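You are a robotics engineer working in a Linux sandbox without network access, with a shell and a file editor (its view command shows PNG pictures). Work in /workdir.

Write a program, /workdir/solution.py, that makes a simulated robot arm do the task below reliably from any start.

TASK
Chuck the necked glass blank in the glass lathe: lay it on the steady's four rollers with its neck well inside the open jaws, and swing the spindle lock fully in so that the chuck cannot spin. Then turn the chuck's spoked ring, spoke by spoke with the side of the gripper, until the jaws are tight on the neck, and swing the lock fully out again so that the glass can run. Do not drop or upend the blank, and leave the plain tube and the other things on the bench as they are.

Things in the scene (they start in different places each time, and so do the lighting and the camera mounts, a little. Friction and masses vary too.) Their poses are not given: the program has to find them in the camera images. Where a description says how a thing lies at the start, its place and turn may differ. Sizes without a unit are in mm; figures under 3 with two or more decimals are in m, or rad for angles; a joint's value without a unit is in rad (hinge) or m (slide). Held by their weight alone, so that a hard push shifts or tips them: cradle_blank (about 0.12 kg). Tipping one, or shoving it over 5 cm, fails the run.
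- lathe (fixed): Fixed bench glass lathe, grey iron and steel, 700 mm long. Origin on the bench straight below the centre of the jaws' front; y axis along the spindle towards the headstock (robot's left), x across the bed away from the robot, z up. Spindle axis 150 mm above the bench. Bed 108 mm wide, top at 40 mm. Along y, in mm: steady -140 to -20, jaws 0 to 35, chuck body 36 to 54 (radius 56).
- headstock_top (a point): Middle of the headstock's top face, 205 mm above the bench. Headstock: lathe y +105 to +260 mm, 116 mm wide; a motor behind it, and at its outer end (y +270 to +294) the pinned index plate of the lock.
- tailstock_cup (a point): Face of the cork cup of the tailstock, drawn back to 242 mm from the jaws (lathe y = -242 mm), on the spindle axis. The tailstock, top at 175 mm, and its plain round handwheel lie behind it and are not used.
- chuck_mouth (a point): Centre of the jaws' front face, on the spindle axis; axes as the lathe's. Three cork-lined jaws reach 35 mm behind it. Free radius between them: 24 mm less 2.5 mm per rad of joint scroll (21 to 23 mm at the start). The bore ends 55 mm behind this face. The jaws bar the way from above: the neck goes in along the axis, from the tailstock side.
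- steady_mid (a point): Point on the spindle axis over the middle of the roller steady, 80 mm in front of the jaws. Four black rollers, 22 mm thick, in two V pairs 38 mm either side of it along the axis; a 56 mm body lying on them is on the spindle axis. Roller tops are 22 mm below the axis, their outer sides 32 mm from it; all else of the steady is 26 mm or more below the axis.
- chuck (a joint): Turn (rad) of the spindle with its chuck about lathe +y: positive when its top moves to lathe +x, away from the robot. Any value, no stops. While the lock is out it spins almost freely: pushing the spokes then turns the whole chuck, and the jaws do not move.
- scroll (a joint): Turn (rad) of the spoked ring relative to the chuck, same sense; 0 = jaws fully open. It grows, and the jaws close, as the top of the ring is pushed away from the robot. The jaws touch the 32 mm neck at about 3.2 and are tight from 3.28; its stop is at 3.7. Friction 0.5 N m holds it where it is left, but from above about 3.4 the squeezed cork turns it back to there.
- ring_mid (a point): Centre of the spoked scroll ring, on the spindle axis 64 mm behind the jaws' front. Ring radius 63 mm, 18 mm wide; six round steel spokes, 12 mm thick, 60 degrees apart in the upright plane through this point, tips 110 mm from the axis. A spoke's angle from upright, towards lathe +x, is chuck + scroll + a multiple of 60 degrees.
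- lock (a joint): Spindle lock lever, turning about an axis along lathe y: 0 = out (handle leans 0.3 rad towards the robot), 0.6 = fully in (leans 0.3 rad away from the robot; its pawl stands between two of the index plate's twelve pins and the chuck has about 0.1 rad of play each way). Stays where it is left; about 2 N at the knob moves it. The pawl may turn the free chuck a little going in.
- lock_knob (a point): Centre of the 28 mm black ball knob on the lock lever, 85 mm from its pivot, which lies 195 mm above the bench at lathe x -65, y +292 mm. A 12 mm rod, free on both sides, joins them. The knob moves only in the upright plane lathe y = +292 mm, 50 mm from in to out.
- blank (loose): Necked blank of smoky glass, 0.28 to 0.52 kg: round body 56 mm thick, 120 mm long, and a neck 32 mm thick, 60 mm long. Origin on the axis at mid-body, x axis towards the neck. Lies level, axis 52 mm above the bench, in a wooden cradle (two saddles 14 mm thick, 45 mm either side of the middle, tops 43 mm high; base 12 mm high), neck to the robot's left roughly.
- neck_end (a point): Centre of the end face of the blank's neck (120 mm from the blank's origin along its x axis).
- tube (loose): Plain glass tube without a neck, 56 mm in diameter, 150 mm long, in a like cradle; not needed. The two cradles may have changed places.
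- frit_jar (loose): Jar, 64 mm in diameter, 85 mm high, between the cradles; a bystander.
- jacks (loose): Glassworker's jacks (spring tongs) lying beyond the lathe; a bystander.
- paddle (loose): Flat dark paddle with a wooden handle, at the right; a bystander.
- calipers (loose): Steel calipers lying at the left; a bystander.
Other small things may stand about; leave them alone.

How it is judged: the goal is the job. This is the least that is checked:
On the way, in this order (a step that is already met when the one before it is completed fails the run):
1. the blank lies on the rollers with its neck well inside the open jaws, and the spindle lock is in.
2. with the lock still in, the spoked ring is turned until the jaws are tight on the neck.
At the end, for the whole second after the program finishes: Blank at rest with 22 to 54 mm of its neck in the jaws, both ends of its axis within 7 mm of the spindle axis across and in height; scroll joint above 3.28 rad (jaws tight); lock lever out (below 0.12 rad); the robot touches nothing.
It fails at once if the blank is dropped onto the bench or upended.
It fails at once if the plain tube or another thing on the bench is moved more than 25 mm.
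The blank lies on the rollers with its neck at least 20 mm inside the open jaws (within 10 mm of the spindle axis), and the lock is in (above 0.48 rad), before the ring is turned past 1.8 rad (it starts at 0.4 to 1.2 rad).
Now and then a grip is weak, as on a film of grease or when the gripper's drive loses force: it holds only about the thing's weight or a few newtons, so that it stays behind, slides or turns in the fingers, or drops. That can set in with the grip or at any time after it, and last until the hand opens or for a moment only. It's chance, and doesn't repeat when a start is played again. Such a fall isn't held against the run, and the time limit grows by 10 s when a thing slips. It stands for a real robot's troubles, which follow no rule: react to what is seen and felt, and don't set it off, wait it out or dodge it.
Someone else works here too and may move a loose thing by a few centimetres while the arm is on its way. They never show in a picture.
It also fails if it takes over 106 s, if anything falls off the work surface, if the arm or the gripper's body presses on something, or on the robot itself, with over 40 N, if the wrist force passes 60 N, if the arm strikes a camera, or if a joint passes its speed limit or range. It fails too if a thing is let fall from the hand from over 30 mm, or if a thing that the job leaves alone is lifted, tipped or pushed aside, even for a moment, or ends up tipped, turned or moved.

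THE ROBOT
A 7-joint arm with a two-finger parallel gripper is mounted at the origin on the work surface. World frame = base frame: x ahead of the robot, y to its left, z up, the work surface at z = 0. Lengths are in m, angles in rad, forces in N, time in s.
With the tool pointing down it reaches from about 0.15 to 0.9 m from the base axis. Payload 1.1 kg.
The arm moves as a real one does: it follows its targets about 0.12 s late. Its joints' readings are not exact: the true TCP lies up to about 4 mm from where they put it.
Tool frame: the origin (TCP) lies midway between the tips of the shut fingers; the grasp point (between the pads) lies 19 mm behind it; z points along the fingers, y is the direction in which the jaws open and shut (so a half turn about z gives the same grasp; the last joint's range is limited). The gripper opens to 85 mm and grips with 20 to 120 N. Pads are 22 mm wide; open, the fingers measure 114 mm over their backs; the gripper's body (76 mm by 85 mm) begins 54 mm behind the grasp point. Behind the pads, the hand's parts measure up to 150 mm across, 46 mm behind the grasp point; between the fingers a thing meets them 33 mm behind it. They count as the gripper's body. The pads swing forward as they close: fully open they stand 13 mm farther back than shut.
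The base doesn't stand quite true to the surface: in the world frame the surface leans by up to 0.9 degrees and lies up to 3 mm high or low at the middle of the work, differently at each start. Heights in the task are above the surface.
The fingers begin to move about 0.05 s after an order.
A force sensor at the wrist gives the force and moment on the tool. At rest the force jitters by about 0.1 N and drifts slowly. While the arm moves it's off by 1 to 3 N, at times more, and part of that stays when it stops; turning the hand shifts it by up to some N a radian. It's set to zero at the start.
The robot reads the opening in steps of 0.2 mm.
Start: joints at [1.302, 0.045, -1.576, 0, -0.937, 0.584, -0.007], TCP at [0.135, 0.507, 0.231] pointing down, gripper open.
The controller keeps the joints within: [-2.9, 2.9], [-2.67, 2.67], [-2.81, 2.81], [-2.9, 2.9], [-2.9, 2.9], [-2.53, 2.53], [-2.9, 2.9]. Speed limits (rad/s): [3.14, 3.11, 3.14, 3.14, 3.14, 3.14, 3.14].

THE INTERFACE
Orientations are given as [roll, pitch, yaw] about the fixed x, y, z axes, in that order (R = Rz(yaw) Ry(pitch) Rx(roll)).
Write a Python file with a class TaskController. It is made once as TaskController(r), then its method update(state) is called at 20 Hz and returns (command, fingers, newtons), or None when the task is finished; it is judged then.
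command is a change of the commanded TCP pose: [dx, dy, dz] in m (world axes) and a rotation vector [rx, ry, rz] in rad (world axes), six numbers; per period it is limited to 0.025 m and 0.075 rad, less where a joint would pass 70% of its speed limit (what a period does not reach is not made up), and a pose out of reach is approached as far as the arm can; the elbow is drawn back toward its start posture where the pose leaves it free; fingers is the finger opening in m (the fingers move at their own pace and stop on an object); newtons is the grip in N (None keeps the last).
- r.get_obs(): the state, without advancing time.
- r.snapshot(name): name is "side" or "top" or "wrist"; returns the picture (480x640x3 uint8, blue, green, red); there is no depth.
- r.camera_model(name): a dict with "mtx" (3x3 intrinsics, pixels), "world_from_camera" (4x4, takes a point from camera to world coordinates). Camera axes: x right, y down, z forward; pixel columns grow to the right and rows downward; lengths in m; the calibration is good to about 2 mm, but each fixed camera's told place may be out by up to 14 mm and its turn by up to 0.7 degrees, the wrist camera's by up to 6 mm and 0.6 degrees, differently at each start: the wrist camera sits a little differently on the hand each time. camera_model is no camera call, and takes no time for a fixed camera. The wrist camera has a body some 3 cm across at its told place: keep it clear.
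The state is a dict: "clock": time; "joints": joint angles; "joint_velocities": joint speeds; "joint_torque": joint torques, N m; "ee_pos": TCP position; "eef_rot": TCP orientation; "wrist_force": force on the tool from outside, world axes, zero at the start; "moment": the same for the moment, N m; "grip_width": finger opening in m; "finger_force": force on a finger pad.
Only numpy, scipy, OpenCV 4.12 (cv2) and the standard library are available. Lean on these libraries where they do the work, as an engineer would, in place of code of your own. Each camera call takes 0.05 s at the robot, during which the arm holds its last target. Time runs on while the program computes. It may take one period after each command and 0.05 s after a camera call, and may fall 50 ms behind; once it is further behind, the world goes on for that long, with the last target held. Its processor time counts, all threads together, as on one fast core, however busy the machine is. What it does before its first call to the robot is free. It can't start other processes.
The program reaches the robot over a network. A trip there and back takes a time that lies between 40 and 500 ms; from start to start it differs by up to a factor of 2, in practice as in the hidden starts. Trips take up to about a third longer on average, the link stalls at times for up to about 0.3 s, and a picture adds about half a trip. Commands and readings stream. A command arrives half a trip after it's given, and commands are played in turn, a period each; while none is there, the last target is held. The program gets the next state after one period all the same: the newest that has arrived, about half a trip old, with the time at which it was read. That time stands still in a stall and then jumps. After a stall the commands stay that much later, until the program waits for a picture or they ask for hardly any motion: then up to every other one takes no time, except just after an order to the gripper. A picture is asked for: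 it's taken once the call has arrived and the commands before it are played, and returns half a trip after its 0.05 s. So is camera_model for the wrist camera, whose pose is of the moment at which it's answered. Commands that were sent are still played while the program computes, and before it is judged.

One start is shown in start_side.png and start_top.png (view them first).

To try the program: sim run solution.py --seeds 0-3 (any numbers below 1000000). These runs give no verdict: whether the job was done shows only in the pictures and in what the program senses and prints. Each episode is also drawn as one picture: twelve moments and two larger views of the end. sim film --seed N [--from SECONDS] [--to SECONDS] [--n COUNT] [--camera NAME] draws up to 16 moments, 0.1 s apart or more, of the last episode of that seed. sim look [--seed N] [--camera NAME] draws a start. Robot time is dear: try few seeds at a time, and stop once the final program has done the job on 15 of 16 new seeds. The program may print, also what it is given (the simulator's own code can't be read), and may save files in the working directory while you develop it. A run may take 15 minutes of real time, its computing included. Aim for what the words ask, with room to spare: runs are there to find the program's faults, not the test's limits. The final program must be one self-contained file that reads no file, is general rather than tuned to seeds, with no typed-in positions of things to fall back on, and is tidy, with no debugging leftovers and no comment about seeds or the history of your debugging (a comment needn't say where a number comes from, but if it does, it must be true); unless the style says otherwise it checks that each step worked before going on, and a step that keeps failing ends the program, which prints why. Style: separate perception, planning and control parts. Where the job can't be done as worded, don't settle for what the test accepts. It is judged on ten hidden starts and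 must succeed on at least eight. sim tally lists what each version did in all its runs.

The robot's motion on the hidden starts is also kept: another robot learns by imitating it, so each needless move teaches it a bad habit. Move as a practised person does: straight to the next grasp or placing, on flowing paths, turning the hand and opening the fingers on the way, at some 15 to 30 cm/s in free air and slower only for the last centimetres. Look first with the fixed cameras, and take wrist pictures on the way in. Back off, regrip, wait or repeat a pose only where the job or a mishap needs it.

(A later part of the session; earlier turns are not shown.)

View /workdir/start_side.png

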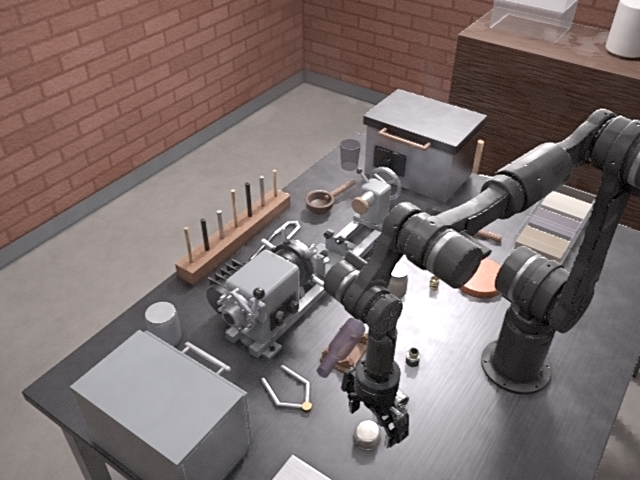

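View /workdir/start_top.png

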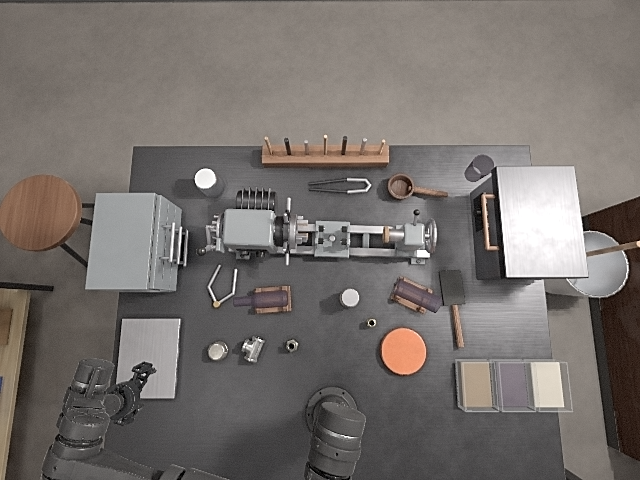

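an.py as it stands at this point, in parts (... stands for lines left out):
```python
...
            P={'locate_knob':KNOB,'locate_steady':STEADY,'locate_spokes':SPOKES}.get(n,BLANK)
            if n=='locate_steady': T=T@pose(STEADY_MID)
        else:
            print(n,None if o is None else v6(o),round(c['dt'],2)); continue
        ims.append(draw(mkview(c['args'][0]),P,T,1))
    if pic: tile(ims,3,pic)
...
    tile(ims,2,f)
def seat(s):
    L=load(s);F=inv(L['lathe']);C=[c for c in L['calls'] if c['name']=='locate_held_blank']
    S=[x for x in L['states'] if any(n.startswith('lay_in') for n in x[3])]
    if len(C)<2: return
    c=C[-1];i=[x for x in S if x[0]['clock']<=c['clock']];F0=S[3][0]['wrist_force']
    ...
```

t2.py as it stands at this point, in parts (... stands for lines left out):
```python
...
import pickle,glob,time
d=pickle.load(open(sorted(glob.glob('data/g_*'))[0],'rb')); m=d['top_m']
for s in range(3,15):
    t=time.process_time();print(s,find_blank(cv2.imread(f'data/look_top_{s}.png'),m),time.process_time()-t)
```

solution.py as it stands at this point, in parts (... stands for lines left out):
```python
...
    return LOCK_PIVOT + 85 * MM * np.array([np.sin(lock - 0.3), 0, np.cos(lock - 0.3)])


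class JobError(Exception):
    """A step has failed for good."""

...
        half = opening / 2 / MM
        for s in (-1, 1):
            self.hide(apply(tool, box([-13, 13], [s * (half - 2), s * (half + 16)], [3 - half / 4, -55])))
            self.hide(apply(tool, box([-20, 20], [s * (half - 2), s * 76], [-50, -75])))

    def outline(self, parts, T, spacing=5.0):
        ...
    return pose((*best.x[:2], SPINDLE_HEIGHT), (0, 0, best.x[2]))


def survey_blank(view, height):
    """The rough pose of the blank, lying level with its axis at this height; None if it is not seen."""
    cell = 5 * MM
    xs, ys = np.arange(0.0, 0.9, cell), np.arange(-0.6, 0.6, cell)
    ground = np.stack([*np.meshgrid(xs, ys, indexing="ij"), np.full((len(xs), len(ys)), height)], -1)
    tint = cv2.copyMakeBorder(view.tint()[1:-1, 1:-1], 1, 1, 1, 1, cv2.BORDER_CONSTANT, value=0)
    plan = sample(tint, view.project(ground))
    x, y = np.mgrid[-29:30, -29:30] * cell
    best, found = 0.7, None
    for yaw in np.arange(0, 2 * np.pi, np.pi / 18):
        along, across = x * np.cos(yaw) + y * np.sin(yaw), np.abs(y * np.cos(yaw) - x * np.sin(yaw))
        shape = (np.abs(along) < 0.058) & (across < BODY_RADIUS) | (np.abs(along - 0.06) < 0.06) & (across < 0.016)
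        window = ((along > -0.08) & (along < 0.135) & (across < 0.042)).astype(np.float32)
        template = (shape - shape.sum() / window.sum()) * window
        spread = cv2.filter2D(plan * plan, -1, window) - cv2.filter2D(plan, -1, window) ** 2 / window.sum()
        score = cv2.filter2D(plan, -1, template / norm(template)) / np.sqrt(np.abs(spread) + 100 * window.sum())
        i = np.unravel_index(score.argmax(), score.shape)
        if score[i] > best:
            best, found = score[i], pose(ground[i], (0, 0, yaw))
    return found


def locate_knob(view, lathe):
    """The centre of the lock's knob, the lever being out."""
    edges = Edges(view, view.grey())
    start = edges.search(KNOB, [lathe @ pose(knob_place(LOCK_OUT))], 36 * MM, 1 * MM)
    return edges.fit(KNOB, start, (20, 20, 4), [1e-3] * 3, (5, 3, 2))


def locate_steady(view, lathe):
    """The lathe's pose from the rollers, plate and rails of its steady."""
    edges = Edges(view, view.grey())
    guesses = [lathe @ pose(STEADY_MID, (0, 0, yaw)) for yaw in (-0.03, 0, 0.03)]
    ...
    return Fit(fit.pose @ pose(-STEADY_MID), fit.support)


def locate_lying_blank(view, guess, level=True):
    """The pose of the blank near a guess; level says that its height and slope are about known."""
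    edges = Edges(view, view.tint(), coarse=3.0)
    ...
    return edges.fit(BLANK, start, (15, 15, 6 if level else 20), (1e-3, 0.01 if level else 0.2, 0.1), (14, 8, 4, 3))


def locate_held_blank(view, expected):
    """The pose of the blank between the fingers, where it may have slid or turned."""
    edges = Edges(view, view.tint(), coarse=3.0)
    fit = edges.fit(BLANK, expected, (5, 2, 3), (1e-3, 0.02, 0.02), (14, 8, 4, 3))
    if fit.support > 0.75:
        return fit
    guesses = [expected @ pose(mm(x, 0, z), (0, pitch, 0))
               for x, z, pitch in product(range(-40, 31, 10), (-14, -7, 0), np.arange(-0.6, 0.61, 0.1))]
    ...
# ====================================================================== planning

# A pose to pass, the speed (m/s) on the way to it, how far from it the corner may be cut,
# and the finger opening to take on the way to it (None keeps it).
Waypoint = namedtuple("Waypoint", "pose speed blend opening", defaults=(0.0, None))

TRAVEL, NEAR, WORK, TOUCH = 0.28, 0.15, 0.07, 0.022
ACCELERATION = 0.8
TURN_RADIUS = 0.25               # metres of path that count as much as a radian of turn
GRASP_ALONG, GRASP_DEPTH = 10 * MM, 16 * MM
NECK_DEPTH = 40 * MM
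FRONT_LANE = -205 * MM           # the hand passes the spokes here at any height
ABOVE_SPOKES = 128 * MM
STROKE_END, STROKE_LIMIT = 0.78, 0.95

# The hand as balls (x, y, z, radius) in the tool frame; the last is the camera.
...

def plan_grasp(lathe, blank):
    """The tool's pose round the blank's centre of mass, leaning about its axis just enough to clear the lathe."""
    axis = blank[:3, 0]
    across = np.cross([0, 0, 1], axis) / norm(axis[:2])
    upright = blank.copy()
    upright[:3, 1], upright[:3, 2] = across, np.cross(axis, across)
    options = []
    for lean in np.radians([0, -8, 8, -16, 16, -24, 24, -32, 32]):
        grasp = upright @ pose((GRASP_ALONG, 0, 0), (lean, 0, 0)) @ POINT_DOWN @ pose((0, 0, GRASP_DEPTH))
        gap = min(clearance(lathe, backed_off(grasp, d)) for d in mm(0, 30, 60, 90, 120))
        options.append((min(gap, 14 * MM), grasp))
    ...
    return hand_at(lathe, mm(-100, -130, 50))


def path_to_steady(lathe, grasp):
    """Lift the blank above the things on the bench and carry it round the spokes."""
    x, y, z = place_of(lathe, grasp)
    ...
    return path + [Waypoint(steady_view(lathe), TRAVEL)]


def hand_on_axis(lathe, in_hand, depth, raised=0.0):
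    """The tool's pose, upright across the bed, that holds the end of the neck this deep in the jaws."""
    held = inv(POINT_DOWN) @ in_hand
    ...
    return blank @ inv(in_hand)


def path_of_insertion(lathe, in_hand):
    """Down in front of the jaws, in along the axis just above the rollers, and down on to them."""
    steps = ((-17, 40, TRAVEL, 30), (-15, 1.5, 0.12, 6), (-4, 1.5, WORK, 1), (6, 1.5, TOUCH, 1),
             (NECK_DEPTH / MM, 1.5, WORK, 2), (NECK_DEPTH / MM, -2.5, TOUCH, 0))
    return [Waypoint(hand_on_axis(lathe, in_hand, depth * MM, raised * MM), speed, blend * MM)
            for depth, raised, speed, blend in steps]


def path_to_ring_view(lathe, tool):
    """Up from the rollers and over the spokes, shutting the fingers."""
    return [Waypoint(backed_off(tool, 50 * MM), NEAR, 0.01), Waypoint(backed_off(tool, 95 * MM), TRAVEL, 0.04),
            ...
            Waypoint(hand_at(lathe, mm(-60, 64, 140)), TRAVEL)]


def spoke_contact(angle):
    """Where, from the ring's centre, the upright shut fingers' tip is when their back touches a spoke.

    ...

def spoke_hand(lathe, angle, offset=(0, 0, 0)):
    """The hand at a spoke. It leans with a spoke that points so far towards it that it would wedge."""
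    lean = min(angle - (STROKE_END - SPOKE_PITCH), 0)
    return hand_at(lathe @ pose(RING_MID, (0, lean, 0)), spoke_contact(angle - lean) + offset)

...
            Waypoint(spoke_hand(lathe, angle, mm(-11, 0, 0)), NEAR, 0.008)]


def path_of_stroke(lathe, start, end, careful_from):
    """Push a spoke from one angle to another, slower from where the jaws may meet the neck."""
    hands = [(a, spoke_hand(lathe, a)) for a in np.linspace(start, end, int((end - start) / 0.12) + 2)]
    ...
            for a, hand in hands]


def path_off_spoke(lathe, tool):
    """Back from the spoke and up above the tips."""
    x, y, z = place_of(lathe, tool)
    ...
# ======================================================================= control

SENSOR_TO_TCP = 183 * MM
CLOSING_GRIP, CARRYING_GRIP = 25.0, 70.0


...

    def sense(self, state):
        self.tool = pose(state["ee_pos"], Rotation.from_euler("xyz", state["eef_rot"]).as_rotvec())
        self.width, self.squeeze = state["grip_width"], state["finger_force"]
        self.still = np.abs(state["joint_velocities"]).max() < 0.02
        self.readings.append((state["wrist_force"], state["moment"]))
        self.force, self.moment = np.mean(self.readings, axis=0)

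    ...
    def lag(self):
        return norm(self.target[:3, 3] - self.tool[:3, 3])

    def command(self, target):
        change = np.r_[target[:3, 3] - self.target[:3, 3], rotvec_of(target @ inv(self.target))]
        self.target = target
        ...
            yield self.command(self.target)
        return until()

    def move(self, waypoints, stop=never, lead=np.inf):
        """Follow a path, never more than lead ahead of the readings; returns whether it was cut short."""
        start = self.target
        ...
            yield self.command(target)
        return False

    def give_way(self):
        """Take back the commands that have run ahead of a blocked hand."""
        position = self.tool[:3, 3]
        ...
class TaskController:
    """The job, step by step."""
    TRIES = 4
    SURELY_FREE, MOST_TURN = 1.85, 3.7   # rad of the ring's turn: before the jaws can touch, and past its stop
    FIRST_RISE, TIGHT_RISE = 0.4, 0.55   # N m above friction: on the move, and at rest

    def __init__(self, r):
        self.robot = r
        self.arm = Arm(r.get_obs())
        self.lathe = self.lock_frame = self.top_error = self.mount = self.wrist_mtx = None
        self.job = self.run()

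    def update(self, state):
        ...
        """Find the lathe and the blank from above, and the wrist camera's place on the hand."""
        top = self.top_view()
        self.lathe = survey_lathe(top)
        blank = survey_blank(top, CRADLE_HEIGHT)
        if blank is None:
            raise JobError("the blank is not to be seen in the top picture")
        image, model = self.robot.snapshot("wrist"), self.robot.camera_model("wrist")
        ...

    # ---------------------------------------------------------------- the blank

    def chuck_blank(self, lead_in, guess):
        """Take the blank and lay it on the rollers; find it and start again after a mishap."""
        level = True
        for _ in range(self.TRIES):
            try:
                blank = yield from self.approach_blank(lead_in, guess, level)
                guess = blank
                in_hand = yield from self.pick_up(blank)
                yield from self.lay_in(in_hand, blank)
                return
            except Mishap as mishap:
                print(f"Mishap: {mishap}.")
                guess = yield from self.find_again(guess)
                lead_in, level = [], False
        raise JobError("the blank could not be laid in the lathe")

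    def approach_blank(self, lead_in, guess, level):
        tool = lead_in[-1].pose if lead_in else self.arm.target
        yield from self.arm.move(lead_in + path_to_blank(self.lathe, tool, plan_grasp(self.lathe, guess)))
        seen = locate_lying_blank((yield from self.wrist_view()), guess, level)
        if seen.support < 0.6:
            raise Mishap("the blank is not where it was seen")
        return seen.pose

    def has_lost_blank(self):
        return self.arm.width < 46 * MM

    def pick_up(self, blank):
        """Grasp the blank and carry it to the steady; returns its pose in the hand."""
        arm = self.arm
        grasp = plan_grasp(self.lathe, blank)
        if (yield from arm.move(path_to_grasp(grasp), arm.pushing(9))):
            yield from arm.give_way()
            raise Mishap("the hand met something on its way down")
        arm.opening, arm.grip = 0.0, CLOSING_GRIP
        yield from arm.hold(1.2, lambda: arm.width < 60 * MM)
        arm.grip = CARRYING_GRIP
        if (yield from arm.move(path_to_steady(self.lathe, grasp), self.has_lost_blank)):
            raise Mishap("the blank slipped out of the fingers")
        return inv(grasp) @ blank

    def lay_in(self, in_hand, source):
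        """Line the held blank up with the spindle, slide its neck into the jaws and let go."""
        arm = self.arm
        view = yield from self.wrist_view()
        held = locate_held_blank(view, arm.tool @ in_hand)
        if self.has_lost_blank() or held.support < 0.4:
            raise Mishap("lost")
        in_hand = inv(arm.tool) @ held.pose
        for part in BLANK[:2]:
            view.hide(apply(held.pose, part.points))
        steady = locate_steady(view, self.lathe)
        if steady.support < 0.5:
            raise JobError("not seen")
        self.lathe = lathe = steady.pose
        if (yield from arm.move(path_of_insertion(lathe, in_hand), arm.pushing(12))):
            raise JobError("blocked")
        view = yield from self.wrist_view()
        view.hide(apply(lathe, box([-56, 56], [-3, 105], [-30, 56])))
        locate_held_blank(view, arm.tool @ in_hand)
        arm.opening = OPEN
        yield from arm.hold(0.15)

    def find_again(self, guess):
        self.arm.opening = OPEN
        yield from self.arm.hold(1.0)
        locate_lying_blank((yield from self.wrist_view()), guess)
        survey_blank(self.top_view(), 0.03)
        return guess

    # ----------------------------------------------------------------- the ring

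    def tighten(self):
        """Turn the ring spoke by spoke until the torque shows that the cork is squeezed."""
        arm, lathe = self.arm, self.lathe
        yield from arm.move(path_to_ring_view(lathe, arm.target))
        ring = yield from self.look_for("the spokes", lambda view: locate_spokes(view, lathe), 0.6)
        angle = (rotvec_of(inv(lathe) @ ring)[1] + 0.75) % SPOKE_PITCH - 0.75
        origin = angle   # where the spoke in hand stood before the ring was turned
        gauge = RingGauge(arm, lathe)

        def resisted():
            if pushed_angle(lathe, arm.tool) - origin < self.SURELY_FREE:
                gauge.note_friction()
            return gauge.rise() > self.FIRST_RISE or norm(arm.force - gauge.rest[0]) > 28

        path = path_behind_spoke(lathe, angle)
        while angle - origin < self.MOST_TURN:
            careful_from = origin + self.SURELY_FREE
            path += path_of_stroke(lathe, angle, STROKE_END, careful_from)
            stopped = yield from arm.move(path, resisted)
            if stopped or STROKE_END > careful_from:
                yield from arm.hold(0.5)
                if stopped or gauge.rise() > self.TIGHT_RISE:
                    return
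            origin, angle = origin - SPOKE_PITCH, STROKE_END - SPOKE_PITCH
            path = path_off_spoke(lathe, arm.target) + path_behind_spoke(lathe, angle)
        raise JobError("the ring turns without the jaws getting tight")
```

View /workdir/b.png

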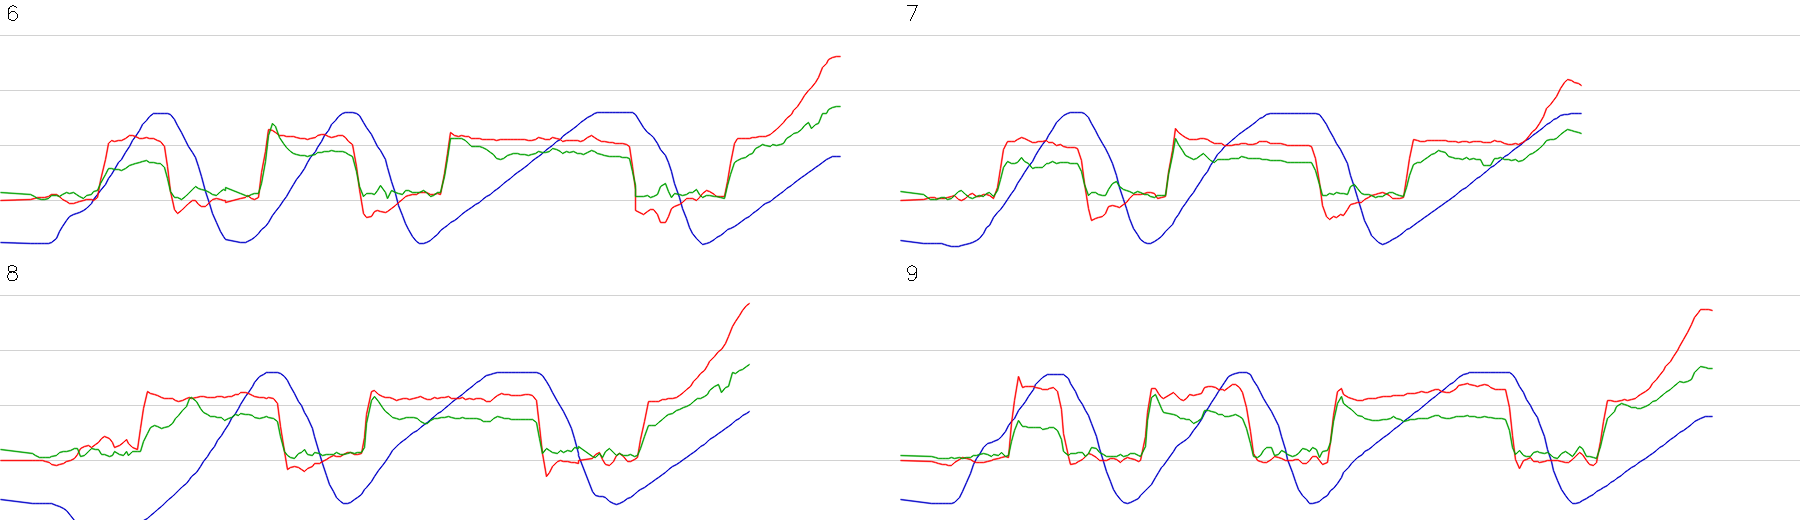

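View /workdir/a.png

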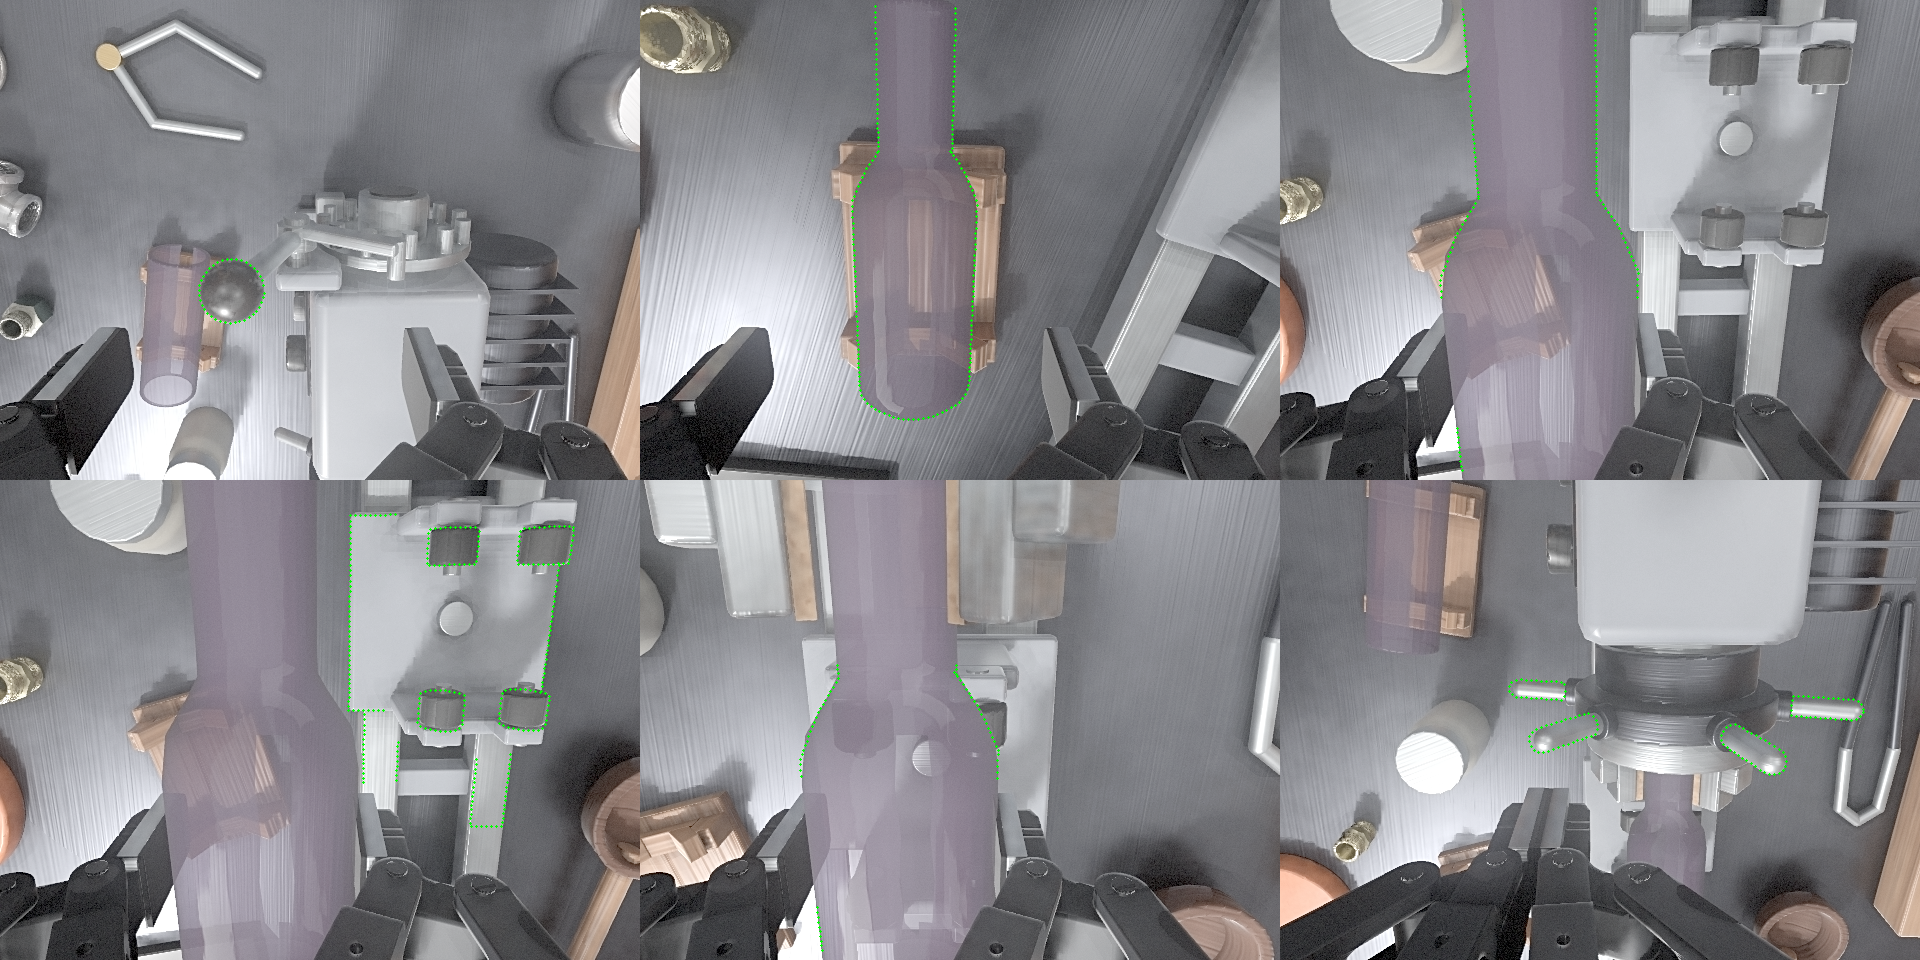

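```bash
cd /workdir; python3 - <<'E'
s=open('solution.py').read()
def rep(a,b):
    global s
    assert s.count(a)==1,(s.count(a),a); s=s.replace(a,b)
def between(a,b,new):
    global s
    i=s.index(a); j=s.index(b,i) if b else len(s); s=s[:i]+new+s[j:]

between("def survey_blank","def locate_knob",'''def survey_blank(view, height):
    """The rough pose of the blank, lying level with its axis at this height, and how well it matches."""
    cell = 5 * MM
    xs, ys = np.arange(0.0, 0.9, cell), np.arange(-0.6, 0.6, cell)
    ground = np.stack([*np.meshgrid(xs, ys, indexing="ij"), np.full((len(xs), len(ys)), height)], -1)
    tint = view.tint() * (view.hidden == 0)
    tint[[0, -1]] = tint[:, [0, -1]] = 0
    plan = sample(tint, view.project(ground))
    x, y = np.mgrid[-29:30, -29:30] * cell
    yaws, scores = np.arange(0, 2 * np.pi, np.pi / 18), []
    for yaw in yaws:
        along, across = x * np.cos(yaw) + y * np.sin(yaw), np.abs(y * np.cos(yaw) - x * np.sin(yaw))
        shape = (np.abs(along) < 0.058) & (across < BODY_RADIUS) | (np.abs(along - 0.06) < 0.06) & (across < 0.016)
        window = ((along > -0.08) & (along < 0.135) & (across < 0.042)).astype(np.float32)
        template = (shape - shape.sum() / window.sum()) * window
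        spread = cv2.filter2D(plan * plan, -1, window) - cv2.filter2D(plan, -1, window) ** 2 / window.sum()
        scores.append(cv2.filter2D(plan, -1, template / norm(template)) / np.sqrt(np.abs(spread) + 100 * window.sum()))
    score, turn = np.max(scores, axis=0), np.argmax(scores, axis=0)
    peaks = np.argwhere((score == cv2.dilate(score, np.ones((15, 15)))) & (score > 0.62))
    fits = [Fit(pose(ground[i, j], (0, 0, yaws[turn[i, j]])), score[i, j]) for i, j in peaks]

    def has_neck(T):
        body, neck, beside = (sample(tint, view.project(apply(T, spots))).mean() for spots in (
            box(range(-40, 41, 10), [-12, 0, 12], [0]), box(range(75, 111, 5), [-5, 0, 5], [0]),
            box(range(72, 95, 4), [-24, 24], [0])))
        return neck > 0.6 * body and beside < 0.45 * body

    return best_of([Fit(None, 0.0)] + [fit for fit in fits if has_neck(fit.pose)])


''')
between("def locate_lying_blank","def locate_held_blank",'''def locate_lying_blank(view, guess, cradled):
    """The pose of the blank near a guess. Out of its cradle, its height and slope are uncertain too."""
    edges = Edges(view, view.tint(), coarse=3.0)

    def fit_from(rise, shift, turn):
        guesses = [guess @ pose((0, 0, rise), (0, 0, yaw)) for yaw in np.arange(-0.3, 0.31, 0.1)]
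        return edges.fit(BLANK, edges.search(BLANK, guesses, 64 * MM, 4 * MM), shift, turn, (14, 8, 4, 3))

    if cradled:
        return fit_from(0.0, (15, 15, 6), (1e-3, 0.01, 0.1))
    return best_of(fit_from(rise, (15, 15, 15), (1e-3, 0.15, 0.1)) for rise in mm(-20, 0, 20))


''')
rep('''    if fit.support > 0.75:
        return fit''','''    if fit.support > 0.7:
        return fit''')
rep('''            self.hide(apply(tool, box([-20, 20], [s * (half - 2), s * 76], [-50, -75])))''','''            self.hide(apply(tool, box([-20, 20], [s * (half - 8), s * 76], [-48, -75])))''')
rep('''# and the finger opening to take on the way to it (None keeps it).
Waypoint = namedtuple("Waypoint", "pose speed blend opening", defaults=(0.0, None))''','''# the finger opening to take on the way (None keeps it), and how far the commands may lead the readings.
Waypoint = namedtuple("Waypoint", "pose speed blend opening lead", defaults=(0.0, None, np.inf))''')
rep("10 * MM, 16 * MM","10 * MM, 18 * MM")
rep('''    axis = blank[:3, 0]
    across = np.cross([0, 0, 1], axis) / norm(axis[:2])
    upright = blank.copy()
    upright[:3, 1], upright[:3, 2] = across, np.cross(axis, across)
    options = []''','''    options = []''')
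rep("grasp = upright @","grasp = upright(blank) @")
rep('''class JobError''','''def upright(T):
    """The pose rolled about its x axis until its y axis is level."""
    return T @ pose(rotvec=(-np.arctan2(T[2, 1], T[2, 2]), 0, 0))


class JobError''')
between("def path_to_steady","def hand_on_axis",'''def lies_on_steady(lathe, T):
    x, _, z = place_of(lathe, T)
    return abs(x) < 30 * MM and z > -50 * MM


def path_off_steady(lathe, tool):
    """Draw the neck out of the jaws and lift the blank back to the view of the steady."""
    drawn_back = pose(lathe[:3, :3] @ [0, min(-130 * MM - place_of(lathe, tool)[1], 0), 3 * MM]) @ tool
    return [Waypoint(drawn_back, WORK, 0.005), Waypoint(pose(mm(0, 0, 50)) @ drawn_back, NEAR, 0.03),
            Waypoint(steady_view(lathe), TRAVEL)]


def path_to_steady(lathe, grasp):
    """Lift the blank above the things on the bench and carry it round the spokes."""
    if lies_on_steady(lathe, grasp):
        return path_off_steady(lathe, grasp)
    x, y, _ = place_of(lathe, grasp)
    high = grasp.copy()
    high[:3, 3] = apply(lathe, [min(x, FRONT_LANE) if y > -100 * MM else x, y, 10 * MM])
    path = [Waypoint(backed_off(grasp, 45 * MM), NEAR, 0.02), Waypoint(high, TRAVEL, 0.045)]
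    if y > -20 * MM:
        path.append(Waypoint(hand_at(lathe, [FRONT_LANE + 15 * MM, -80 * MM, 45 * MM]), TRAVEL, 0.06))
    return path + [Waypoint(steady_view(lathe), TRAVEL)]


def path_from_steady(lathe, tool):
    """Carry the blank back and set it down with the hand at this pose."""
    way_back = [w._replace(speed=TRAVEL) for w in path_to_steady(lathe, tool)[-2::-1]]
    return way_back + [Waypoint(backed_off(tool, 15 * MM), WORK, 0.002), Waypoint(tool, TOUCH)]


''')
rep('''def path_of_insertion''','''def can_insert(lathe, in_hand):
    """Whether the fingers are on the blank's body and will keep clear of the lathe."""
    along = inv(in_hand)[0, 3]
    return abs(along) < 42 * MM and clearance(lathe, hand_on_axis(lathe, in_hand, NECK_DEPTH)) > 2 * MM


def seating(lathe, blank):
    """How deep the neck is in the jaws, and how far the blank's ends are from the spindle axis."""
    ends = apply(inv(lathe) @ blank, [[NECK_END, 0, 0], [-60 * MM, 0, 0]])
    return ends[0, 1], norm(ends[:, [0, 2]], axis=1).max()


def path_of_insertion''')
rep('''((-17, 40, TRAVEL, 30), (-15, 1.5, 0.12, 6), (-4, 1.5, WORK, 1), (6, 1.5, TOUCH, 1),
             (NECK_DEPTH / MM, 1.5, WORK, 2), (NECK_DEPTH / MM, -2.5, TOUCH, 0))''','''((-17, 40, TRAVEL, 30), (-15, 0.5, 0.12, 6), (-4, 0.5, WORK, 1), (6, 0.5, TOUCH, 1),
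             (NECK_DEPTH / MM, 0.5, WORK, 2), (NECK_DEPTH / MM, -5.5, TOUCH, 0))''')
between("def path_to_ring_view","def spoke_contact",'''def ring_view(lathe):
    return hand_at(lathe, mm(-60, 64, 140))


def path_to_ring_view(lathe, tool):
    """Up from the rollers and over the spokes, shutting the fingers."""
    return [Waypoint(backed_off(tool, 50 * MM), NEAR, 0.01), Waypoint(backed_off(tool, 95 * MM), TRAVEL, 0.04),
            Waypoint(hand_at(lathe, mm(-40, 0, 140)), TRAVEL, 0.04, 0.0), Waypoint(ring_view(lathe), TRAVEL)]


''')
between("def path_of_stroke","def path_off_spoke",'''def path_of_stroke(lathe, start, end, careful_from=-np.inf):
    """Push a spoke from one angle to another, slower from where the jaws may meet the neck."""
    path = []
    for angle in np.linspace(start, end, int((end - start) / 0.12) + 2):
        hand = spoke_hand(lathe, angle)
        if angle > careful_from:
            path.append(Waypoint(hand, 0.05, 0.004, lead=28 * MM))
        else:
            path.append(Waypoint(hand, 0.2 if start < angle < STROKE_START else 0.09, 0.004))
    return path


''')
rep("STROKE_END, STROKE_LIMIT = 0.78, 0.95","STROKE_END, STROKE_LIMIT = 0.78, 0.95   # spoke angles from upright\nSTROKE_START = STROKE_END - SPOKE_PITCH")
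rep("min(angle - (STROKE_END - SPOKE_PITCH), 0)","min(angle - STROKE_START, 0)")
between("    @property\n    def lag","    def command","")
between("    def move(self","    def give_way",'''    def move(self, waypoints, stop=never):
        """Follow a path; returns whether it was cut short, by stop() or because the hand does not follow."""
        start = self.target
        path = trajectory(start, waypoints)
        along = interp1d(np.arange(len(path)), path, axis=0)
        index, waited = 0.0, 0.0
        while index < len(path) - 1:
            if stop() or waited > 2.0:
                return True
            here, ahead = path[int(index)], path[int(index) + 1]
            passed = waypoints[:int(here[6]) + 1]
            heading = (ahead[:3] - here[:3]) / max(norm(ahead[:3] - here[:3]), 1e-9)
            pace = np.clip(3 * (1 - (self.target[:3, 3] - self.tool[:3, 3]) @ heading / passed[-1].lead), 0, 1)
            waited = waited + PERIOD if pace < 0.1 else 0.0
            index = min(index + pace, len(path) - 1)
            self.opening = next((w.opening for w in reversed(passed) if w.opening is not None), self.opening)
            row = along(index)
            target = pose(rotvec=row[3:6]) @ start
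            target[:3, 3] = row[:3]
            yield self.command(target)
        return False

    def settle(self):
        """Wait for the readings to show that the last commands have been played."""
        yield from self.hold(0.2)
        yield from self.hold(0.8, lambda: self.still)

''')
rep('''        self.still = np.abs(state["joint_velocities"]).max() < 0.02
''','''        self.still = np.abs(state["joint_velocities"]).max() < 0.02
''')
rep("CLOSING_GRIP, CARRYING_GRIP = 25.0, 70.0","CLOSING_GRIP, CARRYING_GRIP = 25.0, 70.0")
rep('''        self.width, self.squeeze = state["grip_width"], state["finger_force"]''','''        self.width = state["grip_width"]''')
between("    SURELY_FREE, MOST_TURN","    def __init__(self, r)",'''    SURELY_FREE, MOST_TURN = 1.85, 3.7   # rad of the ring's turn: before the jaws can touch, and past its stop
    # N m above the ring's friction: the cork is touched; stop pushing; the jaws are tight.
    TOUCH_RISE, STOP_RISE, TIGHT_RISE = 0.15, 0.35, 0.55

''')
rep('''        self.lathe = self.lock_frame = self.top_error = self.mount = self.wrist_mtx = None
''','''        self.home = self.arm.tool
        self.lathe = self.lock_frame = self.top_error = self.mount = self.wrist_mtx = None
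''')
rep('''        blank = survey_blank(top, CRADLE_HEIGHT)
''','''        blank = survey_blank(top, CRADLE_HEIGHT).pose
''')
between("    def chuck_blank",None,'''    def chuck_blank(self, lead_in, guess):
        """Take the blank and lay it on the rollers; find it and start again after a mishap."""
        cradled = True
        for _ in range(self.TRIES):
            try:
                guess = yield from self.approach_blank(lead_in, guess, cradled)
                in_hand = yield from self.pick_up(guess)
                yield from self.lay_in(in_hand, guess)
                return
            except Mishap as mishap:
                print(f"Mishap: {mishap}.")
                guess = yield from self.find_again(guess)
                lead_in, cradled = [], False
        raise JobError("the blank could not be laid in the lathe")

    def approach_blank(self, lead_in, guess, cradled):
        """Go above the blank and return its pose. One that has fallen must be seen to lie still."""
        arm = self.arm
        for tries in range(2 * self.TRIES):
            if guess[:3, 0] @ guess[:3, 3] < -0.93 * norm(guess[:2, 3]):
                raise JobError("the blank's neck points at the robot, beyond the turn of the wrist")
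            tool = lead_in[-1].pose if lead_in else arm.target
            yield from arm.move(lead_in + path_to_blank(self.lathe, tool, plan_grasp(self.lathe, guess)))
            view = yield from self.wrist_view()
            seen = locate_lying_blank(view, guess, cradled)
            if seen.support < 0.55:
                raise Mishap("the blank is not where it was seen")
            if cradled or tries and norm(seen.pose[:3, 3] - guess[:3, 3]) < 3 * MM:
                return upright(seen.pose)
            guess = upright(seen.pose)
        raise Mishap("the blank keeps rolling")

    def has_lost_blank(self):
        return self.arm.width < 46 * MM

    def pick_up(self, blank):
        """Grasp the blank and carry it to the steady; returns its pose in the hand."""
        arm = self.arm
        grasp = plan_grasp(self.lathe, blank)
        if (yield from arm.move(path_to_grasp(grasp), arm.pushing(9))):
            yield from arm.give_way()
            raise Mishap("the hand met something on its way down")
        arm.opening, arm.grip = 0.0, CLOSING_GRIP
        yield from arm.hold(0.3)
        arm.grip = CARRYING_GRIP
        if (yield from arm.move(path_to_steady(self.lathe, grasp), self.has_lost_blank)):
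            raise Mishap("the blank slipped out of the fingers")
        return inv(grasp) @ blank

    def see_held_blank(self, view, in_hand):
        """The held blank's pose in the world, or None if it hangs in the fingers beyond recognition."""
        if self.has_lost_blank():
            raise Mishap("the blank slipped out of the fingers")
        held = locate_held_blank(view, self.arm.tool @ in_hand)
        return held.pose if held.support > 0.45 else None

    def lay_in(self, in_hand, source):
        """Line the held blank up with the spindle, slide its neck into the jaws and let go."""
        arm = self.arm
        for _ in range(self.TRIES - 1):
            view = yield from self.wrist_view()
            blank = self.see_held_blank(view, in_hand)
            if blank is not None:
                in_hand = inv(arm.tool) @ blank
            if blank is None or not can_insert(self.lathe, in_hand):
                break
            for part in BLANK:
                view.hide(apply(blank, part.points))
            steady = locate_steady(view, self.lathe)
            if steady.support < 0.5:
                yield from arm.move([Waypoint(pose(mm(-15, 0, 8)) @ arm.target, NEAR)])
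                continue
            self.lathe = steady.pose
            if (yield from self.insert(in_hand)):
                return
            yield from arm.move(path_off_steady(self.lathe, arm.target), self.has_lost_blank)
        yield from arm.move(path_from_steady(self.lathe, source @ inv(in_hand)), arm.pushing(8))
        raise Mishap("the blank, held as it was, could not be put into the jaws")

    def insert(self, in_hand):
        """Slide the neck in, and let go if the blank is seen to be seated; returns whether it was."""
        arm, lathe = self.arm, self.lathe
        *way_in, set_down = path_of_insertion(lathe, in_hand)
        pushing = arm.pushing(11)
        if (yield from arm.move(way_in + [set_down], lambda: pushing() or self.has_lost_blank())):
            yield from arm.give_way()
        view = yield from self.wrist_view()
        view.hide(apply(lathe, box([-56, 56], [0, 105], [-10, 56])))
        blank = self.see_held_blank(view, in_hand)
        if blank is None:
            return False
        depth, off_axis = seating(lathe, blank)
        if abs(depth - NECK_DEPTH) > 9 * MM or off_axis > 9 * MM:
            return False
        arm.opening = OPEN
        yield from arm.hold(0.15)
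        return True

    def find_again(self, last_seen):
        """Open the hand and look for the blank: where it was, below the hand, then from above."""
        arm, lathe = self.arm, self.lathe
        arm.opening = OPEN
        yield from arm.hold(0.3)
        if norm(arm.target[:2, 3] - last_seen[:2, 3]) < 60 * MM and arm.target[2, 3] < last_seen[2, 3] + 0.15:
            yield from arm.move([Waypoint(backed_off(plan_grasp(lathe, last_seen), 80 * MM), NEAR)])
            seen = locate_lying_blank((yield from self.wrist_view()), last_seen, False)
            if seen.support > 0.6:
                return upright(seen.pose)
        raised = arm.target.copy()
        raised[2, 3] = max(raised[2, 3], 0.3)
        yield from arm.move([Waypoint(raised, TRAVEL)])
        view = yield from self.wrist_view()
        found = best_of(survey_blank(view, height) for height in (BODY_RADIUS, CRADLE_HEIGHT, SPINDLE_HEIGHT))
        if found.pose is not None:
            return found.pose
        for aside in (raised, pose(mm(0, 0, 100)) @ self.home):
            yield from arm.move([Waypoint(aside, TRAVEL)])
            found = survey_blank(self.top_view(), 40 * MM)
            if found.pose is not None:
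                return self.top_error @ found.pose
        raise JobError("the blank is lost from sight")

    # ----------------------------------------------------------------- the ring

    def tighten(self):
        """Look at the spokes and turn the ring; look again if the hand does not meet them as it should."""
        arm, lathe = self.arm, self.lathe
        path, free_turn = path_to_ring_view(lathe, arm.target), self.SURELY_FREE
        for _ in range(self.TRIES - 1):
            yield from arm.move(path)
            ring = yield from self.look_for("the spokes", lambda view: locate_spokes(view, lathe), 0.55)
            angle = (rotvec_of(inv(lathe) @ ring)[1] + 0.75) % SPOKE_PITCH - 0.75
            if (yield from self.push_spokes(angle, free_turn)):
                return
            print("Mishap: the spokes did not feel as expected.")
            yield from arm.give_way()
            path, free_turn = path_off_spoke(lathe, arm.target) + [Waypoint(ring_view(lathe), TRAVEL)], 0.0
        raise JobError("the jaws could not be tightened")

    def push_spokes(self, angle, free_turn):
        """Push spoke after spoke until the torque shows that the cork is squeezed; returns whether it did."""
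        arm, lathe = self.arm, self.lathe
        gauge, overloaded = RingGauge(arm, lathe), arm.pushing(28)
        origin = angle   # where the spoke in hand stood before the ring was turned

        def turn():
            return pushed_angle(lathe, arm.tool) - origin

        def resisted():
            if turn() < free_turn:
                gauge.note_friction()
            return gauge.rise() > self.STOP_RISE + (0.4 if turn() < free_turn else 0) or overloaded()

        path = path_behind_spoke(lathe, angle)
        while angle - origin < self.MOST_TURN:
            stopped = yield from arm.move(path + path_of_stroke(lathe, angle, STROKE_END, origin + free_turn), resisted)
            if stopped or STROKE_END - origin > free_turn:
                yield from arm.settle()
                reached = pushed_angle(lathe, arm.tool)
                astray = norm(arm.tool[:3, 3] - spoke_hand(lathe, reached)[:3, 3]) > 8 * MM
                if astray or gauge.torque() < 0.2 or stopped and turn() < free_turn:
                    return False
                if (yield from self.nip_up(gauge, stopped)):
                    return True
            angle = pushed_angle(lathe, arm.target) - SPOKE_PITCH
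            origin -= SPOKE_PITCH
            path = path_off_spoke(lathe, arm.target) + path_behind_spoke(lathe, angle)
        return False

    def nip_up(self, gauge, stopped):
        """Push on while the jaws are nearly tight and the stroke has room; returns whether they are tight."""
        arm, lathe = self.arm, self.lathe
        while gauge.rise() < self.TIGHT_RISE:
            angle = pushed_angle(lathe, arm.target)
            touched = gauge.rise() > self.TOUCH_RISE
            if angle > (STROKE_LIMIT if touched else STROKE_END) - 0.03:
                return False
            step = (self.TIGHT_RISE + 0.2 - gauge.rise()) / 2.5
            yield from arm.move(path_of_stroke(lathe, angle, min(angle + step, STROKE_LIMIT))[1:])
            yield from arm.settle()
        return True
''')
rep("self.nip_up(gauge, stopped)","self.nip_up(gauge)");rep("def nip_up(self, gauge, stopped)","def nip_up(self, gauge)")
rep('''        *way_in, set_down = path_of_insertion(lathe, in_hand)
''','');rep("way_in + [set_down]","path_of_insertion(lathe, in_hand)")
open('solution.py','w').write(s)
t=open('an.py').read()
t=t.replace("print(n,None if o is None else v6(o),round(c['dt'],2)); continue","o,sc=o if isinstance(o,tuple) else (o,0)\n            if n!='plan_grasp': print(n,None if o is None else v6(o),round(sc,2),round(c['dt'],2))\n            continue").replace("startswith('lay_in')","startswith('insert')").replace("S[3][0]","S[0][0]")
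t+='''
def brief(s):
    L=load(s);o=[]
    for c in L['calls']:
        r=c['out'];n=c['name']
        if isinstance(r,tuple):
            o.append('%s %.2f'%(n.split('_')[1][:5],r[1]))
            if n in('locate_lying_blank','locate_held_blank'): d=v6(inv(c['args'][1])@r[0]);o[-1]+=' (%.0f %.0f %.0f p%.0f)'%(*d[:3],d[4])
            if n=='locate_knob': d=v6(inv(c['args'][1]@pose(knob_place(0)))@r[0]);o[-1]+=' (%.0f %.0f %.0f)'%tuple(d[:3])
            if n=='locate_steady': d=v6(inv(c['args'][1])@r[0]);o[-1]+=' (%.0f %.0f %.0f)'%tuple(d[:3])
    print(s,' '.join(o))
    pk={}
    for st,T,op,n in L['states']:
        k=[x.split(':')[0] for x in n if x.split(':')[0] not in('move','hold','settle','wrist_view','give_way')]
        if k: pk[k[-1]]=max(pk.get(k[-1],0),norm(st['wrist_force']))
    print('   ',{k:round(v) for k,v in pk.items()})
    try: print('   ',end='');seat(s);o=torque(s);print('    torque end %.2f max %.2f'%(o[-1,2],o[:,2].max()))
    except Exception as e: print(e)
'''
open('an.py','w').write(t)
E
python3 - <<'E'
from an import *
import solution
I=[(g['top'],g['top_m']) for g in [pickle.load(open(f,'rb')) for f in sorted(glob.glob('data/g_*'))]]
I+=[(cv2.imread(f'data/look_top_{s}.png'),I[0][1]) for s in range(3,15)]
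for im,m in I:
    v=View(im,m['mtx'],m['world_from_camera']);B=survey_blank(v,.052)
    if B.pose is None: print('NONE');continue
    v.hide(apply(B.pose,box([-80,140],[-40,40],[0])));B2=survey_blank(v,.052);print(v6(B.pose)[[0,1,5]],round(B.support,2),round(B2.support,2),end=' | ')
E
```

```text
[435. 200.  90.] 0.86 0.0 | [440. 160. 100.] 0.85 0.0 | [ 405. -225.  100.] 0.85 0.0 | [400. 130.  80.] 0.77 0.0 | [ 420. -310.  100.] 0.83 0.0 | [ 435. -185.   70.] 0.81 0.0 | [380. 220.  80.] 0.82 0.0 | [ 375. -230.   80.] 0.85 0.0 | [405. 115. 100.] 0.85 0.0 | [405. 215.  80.] 0.87 0.0 | [415. 250. 110.] 0.83 0.0 | [420. 205.  90.] 0.87 0.0 | [ 415. -250.   80.] 0.86 0.0 | [465. 210.  90.] 0.85 0.0 | [450. 195.  90.] 0.86 0.0 | [ 455. -215.   90.] 0.83 0.0 | [ 420. -270.  100.] 0.82 0.0 | [ 465. -335.  110.] 0.81 0.0 | [ 490. -280.   90.] 0.81 0.0 | [430. 200. 110.] 0.87 0.0 | [445. 160.  70.] 0.81 0.0 | [ 390. -265.   70.] 0.88 0.0 | [470. 170.  80.] 0.85 0.0 | [450. 165.  80.] 0.86 0.0 | [ 435. -215.   80.] 0.85 0.0 | NONE
[470. 155. 100.] 0.86 0.0 | [ 415. -305.   80.] 0.85 0.0 | [ 420. -215.  110.] 0.83 0.0 | [405. 150. 100.] 0.87 0.0 | [ 405. -285.   70.] 0.83 0.0 | [480. 180.  70.] 0.84 0.0 | [485. 130.  70.] 0.84 0.0 | [ 465. -210.  100.] 0.87 0.0 |
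```

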